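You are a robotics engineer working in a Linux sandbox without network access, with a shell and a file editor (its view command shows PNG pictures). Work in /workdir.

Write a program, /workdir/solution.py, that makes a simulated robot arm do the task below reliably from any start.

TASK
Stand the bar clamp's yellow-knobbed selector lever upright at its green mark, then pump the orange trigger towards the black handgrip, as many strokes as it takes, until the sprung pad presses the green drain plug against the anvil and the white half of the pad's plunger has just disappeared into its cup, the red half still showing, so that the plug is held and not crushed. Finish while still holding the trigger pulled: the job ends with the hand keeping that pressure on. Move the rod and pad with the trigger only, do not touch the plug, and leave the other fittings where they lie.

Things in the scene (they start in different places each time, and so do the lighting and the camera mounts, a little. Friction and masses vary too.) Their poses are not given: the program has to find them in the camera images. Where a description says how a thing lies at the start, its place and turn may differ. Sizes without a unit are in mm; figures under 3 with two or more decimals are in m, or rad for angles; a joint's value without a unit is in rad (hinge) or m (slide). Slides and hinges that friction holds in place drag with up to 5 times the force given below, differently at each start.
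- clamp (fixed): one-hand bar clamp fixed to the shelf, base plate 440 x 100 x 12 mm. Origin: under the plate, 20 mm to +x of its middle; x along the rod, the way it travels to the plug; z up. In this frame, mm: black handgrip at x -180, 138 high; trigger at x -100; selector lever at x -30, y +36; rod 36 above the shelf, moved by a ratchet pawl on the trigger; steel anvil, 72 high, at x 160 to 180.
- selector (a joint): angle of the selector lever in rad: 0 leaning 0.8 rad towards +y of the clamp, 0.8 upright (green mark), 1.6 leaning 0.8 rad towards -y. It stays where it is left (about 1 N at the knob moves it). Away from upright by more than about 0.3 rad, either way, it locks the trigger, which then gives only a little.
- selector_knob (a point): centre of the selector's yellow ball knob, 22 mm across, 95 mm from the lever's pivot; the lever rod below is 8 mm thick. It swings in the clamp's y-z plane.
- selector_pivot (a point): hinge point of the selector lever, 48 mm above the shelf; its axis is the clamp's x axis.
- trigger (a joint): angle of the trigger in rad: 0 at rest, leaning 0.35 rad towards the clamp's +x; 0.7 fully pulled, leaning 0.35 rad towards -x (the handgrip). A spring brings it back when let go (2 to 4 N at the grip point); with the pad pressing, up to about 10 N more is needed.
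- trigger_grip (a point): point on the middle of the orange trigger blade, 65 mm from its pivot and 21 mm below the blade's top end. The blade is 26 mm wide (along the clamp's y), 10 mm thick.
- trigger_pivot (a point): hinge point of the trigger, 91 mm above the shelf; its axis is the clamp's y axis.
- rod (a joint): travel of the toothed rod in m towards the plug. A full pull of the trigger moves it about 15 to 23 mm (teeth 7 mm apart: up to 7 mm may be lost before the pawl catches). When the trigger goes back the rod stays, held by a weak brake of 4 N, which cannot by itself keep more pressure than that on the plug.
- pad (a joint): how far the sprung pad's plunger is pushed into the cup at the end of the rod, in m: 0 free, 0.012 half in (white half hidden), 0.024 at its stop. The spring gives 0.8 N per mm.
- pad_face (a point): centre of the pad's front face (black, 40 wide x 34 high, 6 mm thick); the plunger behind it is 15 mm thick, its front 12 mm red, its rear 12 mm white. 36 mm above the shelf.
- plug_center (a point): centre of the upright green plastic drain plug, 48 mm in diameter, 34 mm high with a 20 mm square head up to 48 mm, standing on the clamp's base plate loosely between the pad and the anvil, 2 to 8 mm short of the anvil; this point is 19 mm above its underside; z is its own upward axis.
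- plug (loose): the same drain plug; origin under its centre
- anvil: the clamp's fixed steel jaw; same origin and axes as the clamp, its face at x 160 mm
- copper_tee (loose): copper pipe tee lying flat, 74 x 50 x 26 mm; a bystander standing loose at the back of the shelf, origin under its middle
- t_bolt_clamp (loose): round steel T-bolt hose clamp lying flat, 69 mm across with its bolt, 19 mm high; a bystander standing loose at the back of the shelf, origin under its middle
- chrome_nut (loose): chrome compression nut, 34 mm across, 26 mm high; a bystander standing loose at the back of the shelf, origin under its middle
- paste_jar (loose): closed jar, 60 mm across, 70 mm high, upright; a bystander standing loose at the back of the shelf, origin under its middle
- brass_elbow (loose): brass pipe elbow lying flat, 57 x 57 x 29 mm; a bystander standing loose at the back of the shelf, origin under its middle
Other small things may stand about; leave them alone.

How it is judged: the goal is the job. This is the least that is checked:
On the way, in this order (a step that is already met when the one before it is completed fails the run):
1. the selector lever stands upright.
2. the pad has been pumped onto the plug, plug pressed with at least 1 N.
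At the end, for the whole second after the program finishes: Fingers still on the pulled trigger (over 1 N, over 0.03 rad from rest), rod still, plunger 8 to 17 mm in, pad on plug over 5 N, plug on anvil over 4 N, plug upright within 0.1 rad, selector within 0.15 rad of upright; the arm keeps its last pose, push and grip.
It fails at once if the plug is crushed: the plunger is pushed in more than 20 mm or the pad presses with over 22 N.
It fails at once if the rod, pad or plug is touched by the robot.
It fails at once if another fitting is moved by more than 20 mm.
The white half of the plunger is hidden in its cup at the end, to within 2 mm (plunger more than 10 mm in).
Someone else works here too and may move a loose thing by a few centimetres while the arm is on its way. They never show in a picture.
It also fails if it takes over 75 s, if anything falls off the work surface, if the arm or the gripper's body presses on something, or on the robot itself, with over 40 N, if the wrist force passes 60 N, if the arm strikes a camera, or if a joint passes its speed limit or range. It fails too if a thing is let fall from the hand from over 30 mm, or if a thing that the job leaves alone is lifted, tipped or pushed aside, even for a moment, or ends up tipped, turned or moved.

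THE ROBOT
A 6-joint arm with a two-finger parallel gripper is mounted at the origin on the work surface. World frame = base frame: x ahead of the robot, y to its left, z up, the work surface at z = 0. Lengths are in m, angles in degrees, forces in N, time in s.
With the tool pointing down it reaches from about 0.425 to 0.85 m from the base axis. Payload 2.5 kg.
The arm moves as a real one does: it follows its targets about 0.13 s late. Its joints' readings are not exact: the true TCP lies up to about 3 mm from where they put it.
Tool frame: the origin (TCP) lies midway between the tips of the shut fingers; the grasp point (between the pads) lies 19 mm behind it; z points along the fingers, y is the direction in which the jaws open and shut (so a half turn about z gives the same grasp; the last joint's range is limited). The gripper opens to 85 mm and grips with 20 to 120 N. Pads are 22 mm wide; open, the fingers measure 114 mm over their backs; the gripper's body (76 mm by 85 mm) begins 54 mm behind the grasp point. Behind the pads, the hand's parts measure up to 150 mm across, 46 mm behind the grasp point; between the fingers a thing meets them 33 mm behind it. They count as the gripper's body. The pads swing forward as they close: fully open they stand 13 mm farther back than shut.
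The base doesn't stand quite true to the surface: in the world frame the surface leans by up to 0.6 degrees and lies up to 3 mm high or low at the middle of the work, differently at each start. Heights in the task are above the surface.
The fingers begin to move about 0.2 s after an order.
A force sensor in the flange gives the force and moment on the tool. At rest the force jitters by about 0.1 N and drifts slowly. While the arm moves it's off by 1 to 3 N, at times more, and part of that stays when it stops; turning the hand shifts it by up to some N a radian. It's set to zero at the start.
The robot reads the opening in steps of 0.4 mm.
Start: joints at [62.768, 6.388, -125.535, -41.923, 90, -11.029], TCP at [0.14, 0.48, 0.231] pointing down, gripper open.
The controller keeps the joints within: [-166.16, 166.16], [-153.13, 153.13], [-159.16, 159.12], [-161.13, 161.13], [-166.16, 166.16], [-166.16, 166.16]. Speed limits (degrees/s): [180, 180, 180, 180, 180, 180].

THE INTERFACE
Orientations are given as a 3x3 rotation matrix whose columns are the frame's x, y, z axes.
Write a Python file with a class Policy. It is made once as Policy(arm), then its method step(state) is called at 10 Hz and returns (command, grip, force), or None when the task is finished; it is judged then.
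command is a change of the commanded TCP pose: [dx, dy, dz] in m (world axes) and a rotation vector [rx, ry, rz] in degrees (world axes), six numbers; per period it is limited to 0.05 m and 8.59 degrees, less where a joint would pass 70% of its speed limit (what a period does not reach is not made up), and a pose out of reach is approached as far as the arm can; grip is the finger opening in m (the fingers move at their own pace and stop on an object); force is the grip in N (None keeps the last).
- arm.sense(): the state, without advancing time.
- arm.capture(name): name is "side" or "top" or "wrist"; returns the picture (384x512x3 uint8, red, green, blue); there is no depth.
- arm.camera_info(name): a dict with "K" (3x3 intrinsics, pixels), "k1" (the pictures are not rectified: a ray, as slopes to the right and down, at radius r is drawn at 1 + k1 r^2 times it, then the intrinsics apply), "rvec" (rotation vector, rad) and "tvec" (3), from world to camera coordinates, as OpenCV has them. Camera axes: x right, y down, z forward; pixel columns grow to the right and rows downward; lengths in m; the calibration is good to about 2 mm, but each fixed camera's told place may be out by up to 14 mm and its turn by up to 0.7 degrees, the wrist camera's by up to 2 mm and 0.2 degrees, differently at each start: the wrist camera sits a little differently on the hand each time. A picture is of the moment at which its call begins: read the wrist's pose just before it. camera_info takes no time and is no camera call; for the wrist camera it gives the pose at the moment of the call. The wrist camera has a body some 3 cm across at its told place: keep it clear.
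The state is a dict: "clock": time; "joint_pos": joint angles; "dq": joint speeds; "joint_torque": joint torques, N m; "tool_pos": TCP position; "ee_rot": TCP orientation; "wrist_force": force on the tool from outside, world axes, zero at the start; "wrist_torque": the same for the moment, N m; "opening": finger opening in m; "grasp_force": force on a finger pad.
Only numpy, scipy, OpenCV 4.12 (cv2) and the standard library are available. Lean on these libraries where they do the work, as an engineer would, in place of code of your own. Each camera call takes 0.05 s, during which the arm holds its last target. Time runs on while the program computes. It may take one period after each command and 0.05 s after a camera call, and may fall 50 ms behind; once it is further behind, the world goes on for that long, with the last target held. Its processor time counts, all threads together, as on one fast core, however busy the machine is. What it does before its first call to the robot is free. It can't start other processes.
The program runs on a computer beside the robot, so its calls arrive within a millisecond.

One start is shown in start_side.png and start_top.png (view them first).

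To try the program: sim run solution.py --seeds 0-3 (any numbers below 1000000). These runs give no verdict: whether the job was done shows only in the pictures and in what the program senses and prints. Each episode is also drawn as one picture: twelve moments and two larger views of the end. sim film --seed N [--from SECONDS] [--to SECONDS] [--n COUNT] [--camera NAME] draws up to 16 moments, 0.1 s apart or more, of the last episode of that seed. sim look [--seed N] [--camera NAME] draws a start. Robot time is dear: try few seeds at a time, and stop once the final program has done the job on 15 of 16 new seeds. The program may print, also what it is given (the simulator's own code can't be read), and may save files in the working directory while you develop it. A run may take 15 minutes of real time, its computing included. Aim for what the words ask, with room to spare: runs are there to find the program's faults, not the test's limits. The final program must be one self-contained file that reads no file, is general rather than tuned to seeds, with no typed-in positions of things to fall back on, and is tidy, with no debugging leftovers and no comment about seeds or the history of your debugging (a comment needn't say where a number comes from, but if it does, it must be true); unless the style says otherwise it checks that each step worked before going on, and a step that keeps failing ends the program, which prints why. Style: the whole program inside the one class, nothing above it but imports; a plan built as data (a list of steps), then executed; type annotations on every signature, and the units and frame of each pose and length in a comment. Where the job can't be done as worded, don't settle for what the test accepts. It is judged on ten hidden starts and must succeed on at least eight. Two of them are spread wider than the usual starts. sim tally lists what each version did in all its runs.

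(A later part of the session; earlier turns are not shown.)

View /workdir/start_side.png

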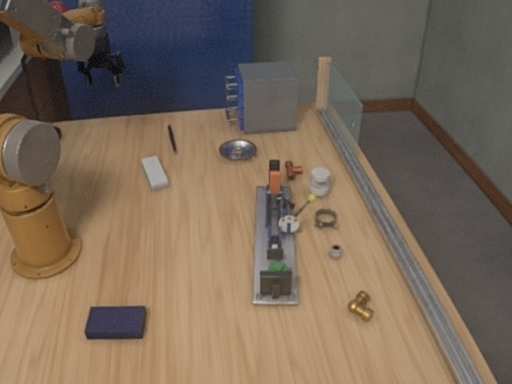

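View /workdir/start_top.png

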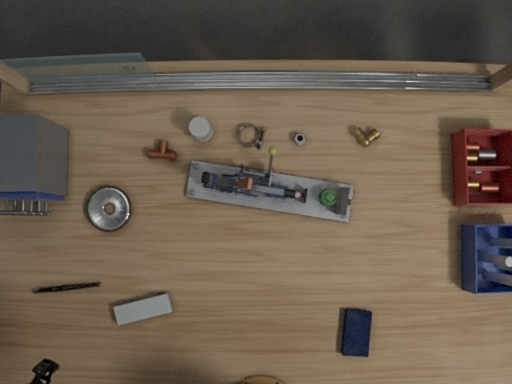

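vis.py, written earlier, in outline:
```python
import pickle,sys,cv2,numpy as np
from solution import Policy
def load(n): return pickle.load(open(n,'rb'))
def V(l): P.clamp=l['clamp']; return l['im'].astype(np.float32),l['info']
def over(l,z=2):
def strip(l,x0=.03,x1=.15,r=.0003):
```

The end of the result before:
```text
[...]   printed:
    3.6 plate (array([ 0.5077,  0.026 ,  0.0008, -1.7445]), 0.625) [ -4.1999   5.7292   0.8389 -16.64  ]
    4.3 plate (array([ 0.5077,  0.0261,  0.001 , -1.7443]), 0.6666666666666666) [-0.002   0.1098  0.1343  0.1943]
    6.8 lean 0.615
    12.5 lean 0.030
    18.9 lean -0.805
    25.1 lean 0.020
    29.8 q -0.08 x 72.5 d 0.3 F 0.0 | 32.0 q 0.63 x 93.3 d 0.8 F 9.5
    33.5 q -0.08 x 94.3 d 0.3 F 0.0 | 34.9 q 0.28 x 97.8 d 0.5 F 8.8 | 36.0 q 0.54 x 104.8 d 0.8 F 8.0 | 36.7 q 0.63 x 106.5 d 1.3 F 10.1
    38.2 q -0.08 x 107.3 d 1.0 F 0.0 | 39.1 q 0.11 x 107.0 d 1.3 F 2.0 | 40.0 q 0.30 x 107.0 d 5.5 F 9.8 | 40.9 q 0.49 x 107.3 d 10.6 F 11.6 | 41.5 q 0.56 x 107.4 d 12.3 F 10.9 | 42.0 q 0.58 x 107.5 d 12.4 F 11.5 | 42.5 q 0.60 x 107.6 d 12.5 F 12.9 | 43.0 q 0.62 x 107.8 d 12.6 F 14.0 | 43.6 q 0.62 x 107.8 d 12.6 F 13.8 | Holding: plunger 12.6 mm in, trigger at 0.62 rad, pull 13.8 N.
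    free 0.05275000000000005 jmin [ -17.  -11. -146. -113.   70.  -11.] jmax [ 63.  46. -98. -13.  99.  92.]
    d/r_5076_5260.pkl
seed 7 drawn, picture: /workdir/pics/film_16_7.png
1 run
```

```bash
cd /workdir; sim run solution.py --seeds 100-103 && sim run solution.py --seeds 104-107
```

```text
seed 100: ran (39.79 s, 0.09 s of it while the program computed)
  peaks (forces smoothed over 0.04 s; joint_speed as a share of its limit): {'wrist_N': 13.61, 'joint_speed': 0.38}
  printed:
    Holding: plunger 13.4 mm in, trigger at 0.23 rad, pull 12.7 N.
seed 101: ran (40.88 s, 0.08 s of it while the program computed)
  peaks (forces smoothed over 0.04 s; joint_speed as a share of its limit): {'wrist_N': 15.09, 'joint_speed': 0.41}
  printed:
    Attempt 1 to pump the pad onto the plug and hold it: the plunger's red band is not seen.
    Attempt 2 to pump the pad onto the plug and hold it: the plunger's red band is not seen.
    Stopped: could not pump the pad onto the plug and hold it: the plunger's red band is not seen.
seed 102: ran (30.78 s, 0.08 s of it while the program computed)
  peaks (forces smoothed over 0.04 s; joint_speed as a share of its limit): {'wrist_N': 12.84, 'joint_speed': 0.36}
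  printed:
    Holding: plunger 12.8 mm in, trigger at 0.40 rad, pull 13.9 N.
seed 103: ran (32.38 s, 0.08 s of it while the program computed)
  peaks (forces smoothed over 0.04 s; joint_speed as a share of its limit): {'wrist_N': 12.06, 'joint_speed': 0.47}
  printed:
    Holding: plunger 12.1 mm in, trigger at 0.63 rad, pull 11.9 N.
seed 100 drawn, picture: /workdir/pics/film_20_100.png
seed 101 drawn, picture: /workdir/pics/film_20_101.png
seed 102 drawn, picture: /workdir/pics/film_20_102.png
seed 103 drawn, picture: /workdir/pics/film_20_103.png
4 run
seed 104: ran (35.19 s, 0.09 s of it while the program computed)
  peaks (forces smoothed over 0.04 s; joint_speed as a share of its limit): {'wrist_N': 9.64, 'joint_speed': 0.37}
  printed:
    Attempt 1 to pump the pad onto the plug and hold it: the plunger's red band is not seen.
    Attempt 2 to pump the pad onto the plug and hold it: the plunger's red band is not seen.
    Stopped: could not pump the pad onto the plug and hold it: the plunger's red band is not seen.
seed 105: ran (34.69 s, 0.09 s of it while the program computed)
  peaks (forces smoothed over 0.04 s; joint_speed as a share of its limit): {'wrist_N': 12.96, 'joint_speed': 0.38}
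  printed:
    Holding: plunger 12.7 mm in, trigger at 0.41 rad, pull 12.2 N.
seed 106: ran (44.69 s, 0.09 s of it while the program computed)
  peaks (forces smoothed over 0.04 s; joint_speed as a share of its limit): {'wrist_N': 15.55, 'joint_speed': 0.39}
  printed:
    Attempt 1 to pump the pad onto the plug and hold it: the finger feels no trigger.
    Holding: plunger 13.6 mm in, trigger at 0.23 rad, pull 15.7 N.
seed 107: ran (31.11 s, 0.11 s of it while the program computed)
  peaks (forces smoothed over 0.04 s; joint_speed as a share of its limit): {'wrist_N': 12.99, 'joint_speed': 0.4}
  printed:
    Holding: plunger 13.0 mm in, trigger at 0.36 rad, pull 13.1 N.
seed 104 drawn, picture: /workdir/pics/film_24_104.png
seed 105 drawn, picture: /workdir/pics/film_24_105.png
seed 106 drawn, picture: /workdir/pics/film_24_106.png
seed 107 drawn, picture: /workdir/pics/film_24_107.png
4 run
```

```bash
cd /workdir; cat solution.py tail.py > dev.py; for s in 101 104 106; do sim run dev.py --seeds $s; done
```

View /workdir/pics/film_20_101.png

```text
seed 101: ran (32.67 s, 0.07 s of it while the program computed)
  peaks (forces smoothed over 0.04 s; joint_speed as a share of its limit): {'wrist_N': 13.55, 'joint_speed': 0.41}
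  printed:
    4.0 plate (array([ 0.511 , -0.1367, -0.0041, -2.2228]), 0.6666666666666666) [-1.3797  3.8848 -4.1111 28.7014]
    4.7 plate (array([ 0.511 , -0.1367, -0.0038, -2.2221]), 0.625) [-0.0353  0.0019  0.3146  0.6627]
    7.2 lean 0.735
    13.2 lean 0.020
    17.9 q -0.08 x 79.5 d 0.0 F 0.0 | 20.1 q 0.63 x 100.5 d 0.8 F 9.0
    21.6 q -0.08 x 100.1 d 0.6 F 0.0 | 22.5 q 0.11 x 100.3 d 0.9 F 1.1 | 23.4 q 0.30 x 104.8 d 1.0 F 8.7 | 24.3 q 0.49 x 107.4 d 3.9 F 9.1 | 25.1 q 0.63 x 107.5 d 7.5 F 10.1
    26.6 q -0.08 x 106.9 d 7.4 F 0.0 | 27.5 q 0.09 x 107.3 d 7.3 F 2.1 | 28.4 q 0.25 x 107.3 d 9.8 F 12.3 | 29.1 q 0.35 x 109.0 d 11.3 F 13.7 | 29.7 q 0.40 x 109.8 d 12.2 F 13.6 | 30.2 q 0.43 x 110.5 d 12.2 F 14.2 | 30.7 q 0.45 x 110.6 d 12.8 F 13.7 | 31.3 q 0.45 x 110.5 d 12.9 F 13.7 | Holding: plunger 12.9 mm in, trigger at 0.45 rad, pull 13.7 N.
    free 0.05250000000000005 jmin [ -32.   -9. -127.  -83.   66.  -11.] jmax [ 63.  40. -92. -14. 100. 101.]
    d/r_5109_3633.pkl
seed 101 drawn, picture: /workdir/pics/film_25_101.png
1 run
seed 104: ran (35.19 s, 0.09 s of it while the program computed)
  peaks (forces smoothed over 0.04 s; joint_speed as a share of its limit): {'wrist_N': 9.64, 'joint_speed': 0.37}
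  printed:
    4.0 plate (array([ 0.6062, -0.0677, -0.0039, -2.2736]), 0.6666666666666666) [ 13.8091  -7.1279  -3.8906 -22.1262]
    4.7 plate (array([ 0.6061, -0.0678, -0.0038, -2.2736]), 0.6666666666666666) [-0.1332 -0.1193  0.1038 -0.0376]
    7.2 lean 0.645
    12.9 lean 0.030
    17.6 q -0.08 x 77.5 d 0.0 F 0.0 | 19.8 q 0.63 x 99.5 d 0.5 F 5.9
    21.3 q -0.08 x 98.8 d 0.3 F 0.0 | 22.3 q 0.15 x 99.1 d -0.1 F 3.1 | 23.3 q 0.36 x 105.3 d 0.8 F 4.6 | 24.2 q 0.56 x 105.8 d 5.8 F 7.2 | 24.8 q 0.63 x 106.5 d 6.4 F 8.4
    26.3 q -0.08 x 104.9 d 3.9 F 0.0 | 27.2 q 0.11 x 105.3 d 3.4 F 5.9 | 28.1 q 0.30 x 106.5 d 10.1 F 8.8 | 28.8 q 0.39 x 108.8 d 10.9 F 9.7 | Attempt 1 to pump the pad onto the plug and hold it: the plunger's red band is not seen.
    30.7 q -0.08 x 104.8 d 3.5 F 0.0 | 31.6 q 0.11 x 105.3 d 3.6 F 7.0 | 32.5 q 0.30 x 106.5 d 9.4 F 8.3 | 33.2 q 0.41 x 109.0 d 11.8 F 9.4 | Attempt 2 to pump the pad onto the plug and hold it: the plunger's red band is not seen.
    Stopped: could not pump the pad onto the plug and hold it: the plunger's red band is not seen.
    free 0.051000000000000045 jmin [ -20.    0. -126.  -66.   66.  -11.] jmax [ 63.  48. -79. -14. 102. 114.]
    d/r_6060_4322.pkl
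seed 104 drawn, picture: /workdir/pics/film_26_104.png
1 run
seed 106: ran (43.98 s, 0.08 s of it while the program computed)
  peaks (forces smoothed over 0.04 s; joint_speed as a share of its limit): {'wrist_N': 15.49, 'joint_speed': 0.39}
  printed:
    3.6 plate (array([ 0.4789,  0.0255, -0.0004, -1.5876]), 0.625) [ -1.0662  10.4539  -0.3817 -16.8106]
    4.3 plate (array([ 0.4791,  0.0254, -0.0005, -1.5875]), 0.625) [ 0.1242 -0.0599 -0.132   0.069 ]
    6.8 lean 0.735
    12.8 lean 0.025
    17.5 q -0.08 x 57.3 d -0.1 F 0.0 | 19.7 q 0.63 x 79.3 d -0.5 F 11.2
    21.2 q -0.08 x 80.0 d -0.5 F 0.0 | 23.4 q 0.63 x 93.1 d -0.4 F 10.8
    24.9 q -0.08 x 94.1 d -0.4 F 0.0 | 26.3 q 0.28 x 97.8 d -0.5 F 9.0 | 27.4 q 0.54 x 104.8 d 0.0 F 8.9 | 28.1 q 0.63 x 106.5 d 0.0 F 12.0
    29.6 q -0.08 x 107.5 d -0.1 F 0.0 | 30.5 q 0.11 x 107.3 d 0.0 F 2.1 | 31.4 q 0.30 x 107.0 d 4.3 F 11.0 | 32.3 q 0.49 x 107.1 d 9.6 F 12.4 | 33.0 q 0.59 x 107.5 d 11.6 F 12.3 | 33.5 q 0.63 x 107.8 d 11.8 F 15.4
    35.0 q -0.08 x 108.0 d 13.4 F 0.0 | 35.5 q -0.06 x 108.0 d 13.4 F 0.5 | 36.0 q -0.04 x 108.0 d 13.2 F 1.8 | 36.5 q -0.02 x 108.0 d 13.3 F 1.6 | 37.0 q -0.00 x 108.0 d 13.3 F 1.6 | 37.5 q 0.02 x 108.0 d 13.0 F 1.7 | 38.0 q 0.05 x 107.8 d 13.3 F 2.1 | 38.5 q 0.07 x 107.8 d 13.2 F 2.3 | 39.0 q 0.09 x 107.9 d 13.1 F 1.7 | 39.5 q 0.12 x 107.8 d 13.2 F 3.2 | 40.0 q 0.14 x 107.8 d 13.1 F 8.3 | 40.5 q 0.17 x 107.8 d 13.1 F 11.6 | 41.0 q 0.20 x 108.0 d 13.1 F 14.8 | 41.5 q 0.22 x 108.3 d 13.5 F 15.1 | 42.0 q 0.24 x 108.4 d 13.8 F 14.8 | 42.6 q 0.24 x 108.3 d 14.0 F 15.0 | Holding: plunger 14.0 mm in, trigger at 0.24 rad, pull 15.0 N.
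    free 0.051750000000000046 jmin [ -19.  -14. -143.  -99.   68.  -19.] jmax [  63.   35. -100.  -12.   99.   84.]
    d/r_4790_5253.pkl
seed 106 drawn, picture: /workdir/pics/film_27_106.png
1 run
```

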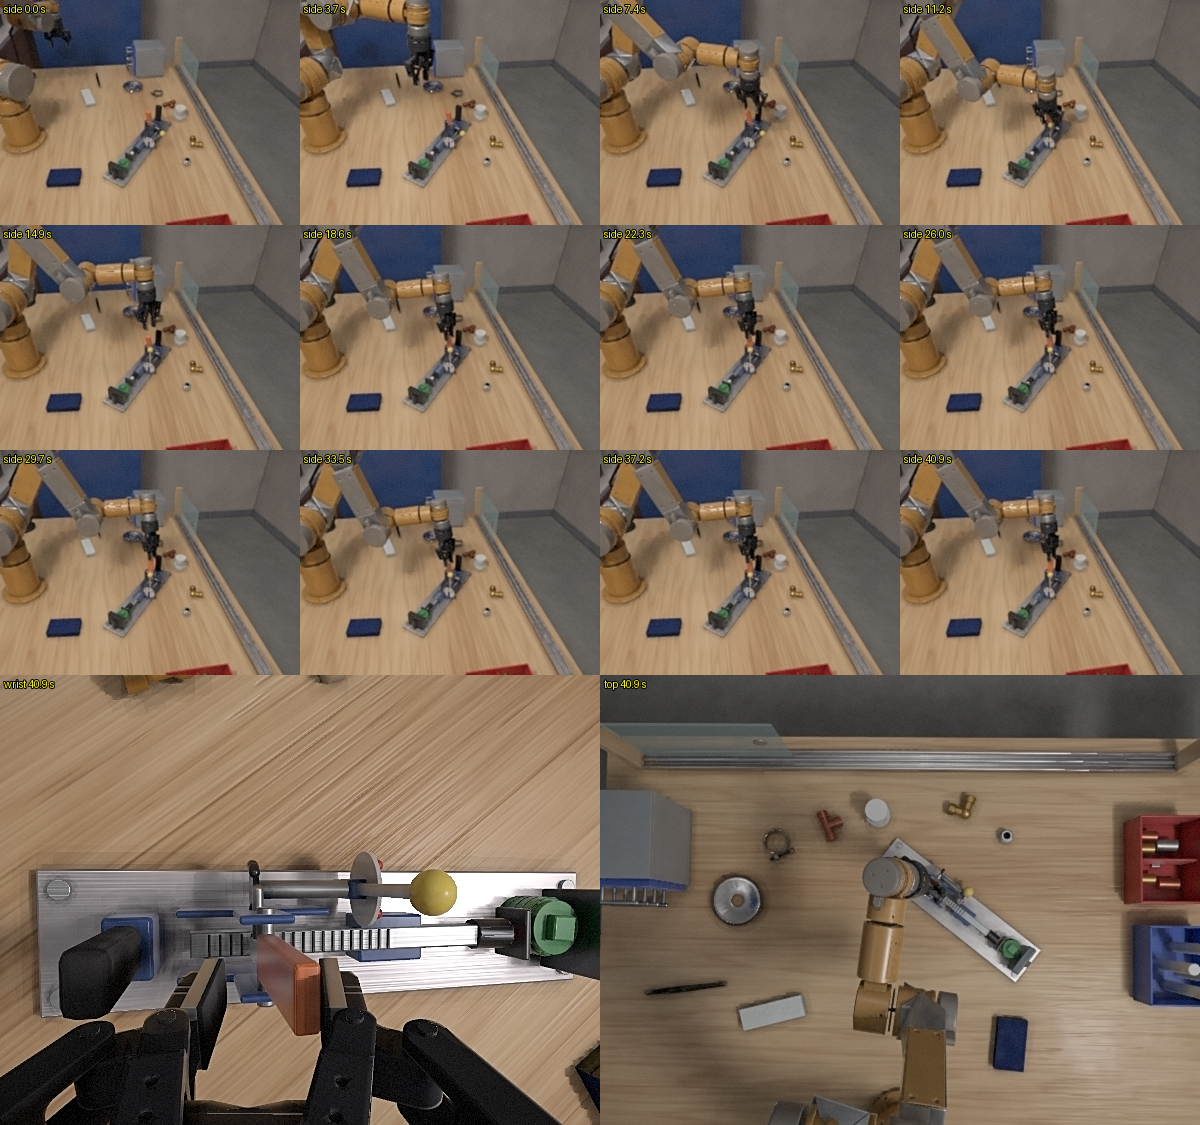

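```bash
cd /workdir; python3 - <<'E'
from vis import *
J=[]
for n in ['d/r_5109_3633.pkl','d/r_6060_4322.pkl','d/r_4790_5253.pkl']:
    L,T=load(n); G=[l for l in L if 'g' in l]; R=[l for l in L if l.get('k')=='red']
    S=[G[0],G[1]]+(G[-10:-1] if '4790' not in n else G[8:17])+[R[-1]]
    J+=[strip(l) for l in S]
    print(n)
    for l in G:
        f,r,c=np.array(P._plunger_edges(V(l)))*1e3; print('  q %.2f front %.1f red %.1f cup %.1f span %.1f'%(l['q'],f,f-r,c,f-c))
cv2.imwrite('n.png',(255*(grid(J,4)/255)**.7).astype(np.uint8))
E
```

View /workdir/n.png

```text
d/r_5109_3633.pkl
  q -0.08 front 79.5 red 10.3 cup 27.0 span 52.5
  q 0.63 front 100.5 red 10.2 cup 48.8 span 51.8
  q -0.08 front 100.0 red 9.8 cup 48.3 span 51.8
  q 0.11 front 100.3 red 10.0 cup 48.8 span 51.5
  q 0.30 front 104.8 red 10.2 cup 53.3 span 51.5
  q 0.49 front 107.5 red 10.3 cup 58.8 span 48.8
  q 0.63 front 107.5 red 10.3 cup 62.5 span 45.0
  q -0.08 front 106.8 red 9.5 cup 61.8 span 45.0
  q 0.09 front 107.3 red 10.0 cup 62.0 span 45.3
  q 0.25 front 107.3 red 9.5 cup 64.5 span 42.8
  q 0.35 front 109.0 red 8.0 cup 67.8 span 41.3
  q 0.40 front 109.8 red 7.0 cup 69.3 span 40.5
  q 0.43 front 110.5 red 7.0 cup 70.0 span 40.5
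  q 0.45 front 110.8 red 6.8 cup 71.0 span 39.8
  q 0.45 front 110.5 red 6.5 cup 71.0 span 39.5
d/r_6060_4322.pkl
  q -0.08 front 77.5 red 8.5 cup 26.5 span 51.0
  q 0.63 front 99.5 red 9.0 cup 49.0 span 50.5
  q -0.08 front 98.8 red 8.5 cup 48.0 span 50.8
  q 0.15 front 99.3 red 9.0 cup 48.0 span 51.3
  q 0.36 front 105.3 red 8.8 cup 55.0 span 50.3
  q 0.56 front 105.8 red 8.8 cup 60.5 span 45.3
  q 0.63 front 106.5 red 9.5 cup 61.8 span 44.8
  q -0.08 front 105.0 red 8.5 cup 57.8 span 47.3
  q 0.11 front 105.3 red 8.8 cup 57.8 span 47.5
  q 0.30 front 106.5 red 7.0 cup 65.5 span 41.0
  q 0.39 front 108.8 red 6.3 cup 68.8 span 40.0
  q -0.08 front 104.8 red 8.2 cup 57.3 span 47.5
  q 0.11 front 105.3 red 8.8 cup 58.3 span 47.0
  q 0.30 front 106.5 red 6.8 cup 65.0 span 41.5
  q 0.41 front 109.0 red 6.0 cup 69.8 span 39.3
d/r_4790_5253.pkl
  q -0.08 front 57.3 red 10.8 cup 5.5 span 51.8
  q 0.63 front 79.3 red 11.0 cup 27.0 span 52.3
  q -0.08 front 80.0 red 10.8 cup 27.8 span 52.3
  q 0.63 front 93.3 red 11.3 cup 41.0 span 52.3
  q -0.08 front 94.3 red 11.3 cup 42.0 span 52.3
  q 0.28 front 97.8 red 11.0 cup 45.5 span 52.3
  q 0.54 front 104.8 red 11.0 cup 53.0 span 51.8
  q 0.63 front 106.5 red 11.0 cup 54.8 span 51.8
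  q -0.08 front 107.5 red 11.0 cup 55.8 span 51.8
  q 0.11 front 107.3 red 11.0 cup 55.5 span 51.8
  q 0.30 front 107.0 red 11.0 cup 59.5 span 47.5
  q 0.49 front 107.3 red 9.0 cup 65.0 span 42.3
  q 0.59 front 107.5 red 7.5 cup 67.0 span 40.5
  q 0.63 front 107.8 red 7.3 cup 67.8 span 40.0
  q -0.08 front 108.0 red 6.8 cup 68.5 span 39.5
  q -0.06 front 108.0 red 6.8 cup 68.5 span 39.5
  q -0.04 front 108.0 red 7.0 cup 68.5 span 39.5
  q -0.02 front 108.0 red 6.8 cup 68.8 span 39.3
  q -0.00 front 108.0 red 6.8 cup 68.5 span 39.5
  q 0.02 front 108.0 red 7.0 cup 68.5 span 39.5
  q 0.05 front 107.8 red 6.8 cup 68.5 span 39.3
  q 0.07 front 107.8 red 6.8 cup 68.5 span 39.3
  q 0.09 front 107.8 red 6.8 cup 68.3 span 39.5
  q 0.12 front 107.8 red 6.8 cup 68.5 span 39.3
  q 0.14 front 107.8 red 6.8 cup 68.3 span 39.5
  q 0.17 front 107.8 red 6.8 cup 68.5 span 39.3
  q 0.20 front 108.0 red 6.8 cup 68.5 span 39.5
  q 0.22 front 108.3 red 6.3 cup 69.5 span 38.8
  q 0.24 front 108.3 red 5.8 cup 70.3 span 38.0
  q 0.24 front 108.3 red 5.8 cup 70.0 span 38.3
```

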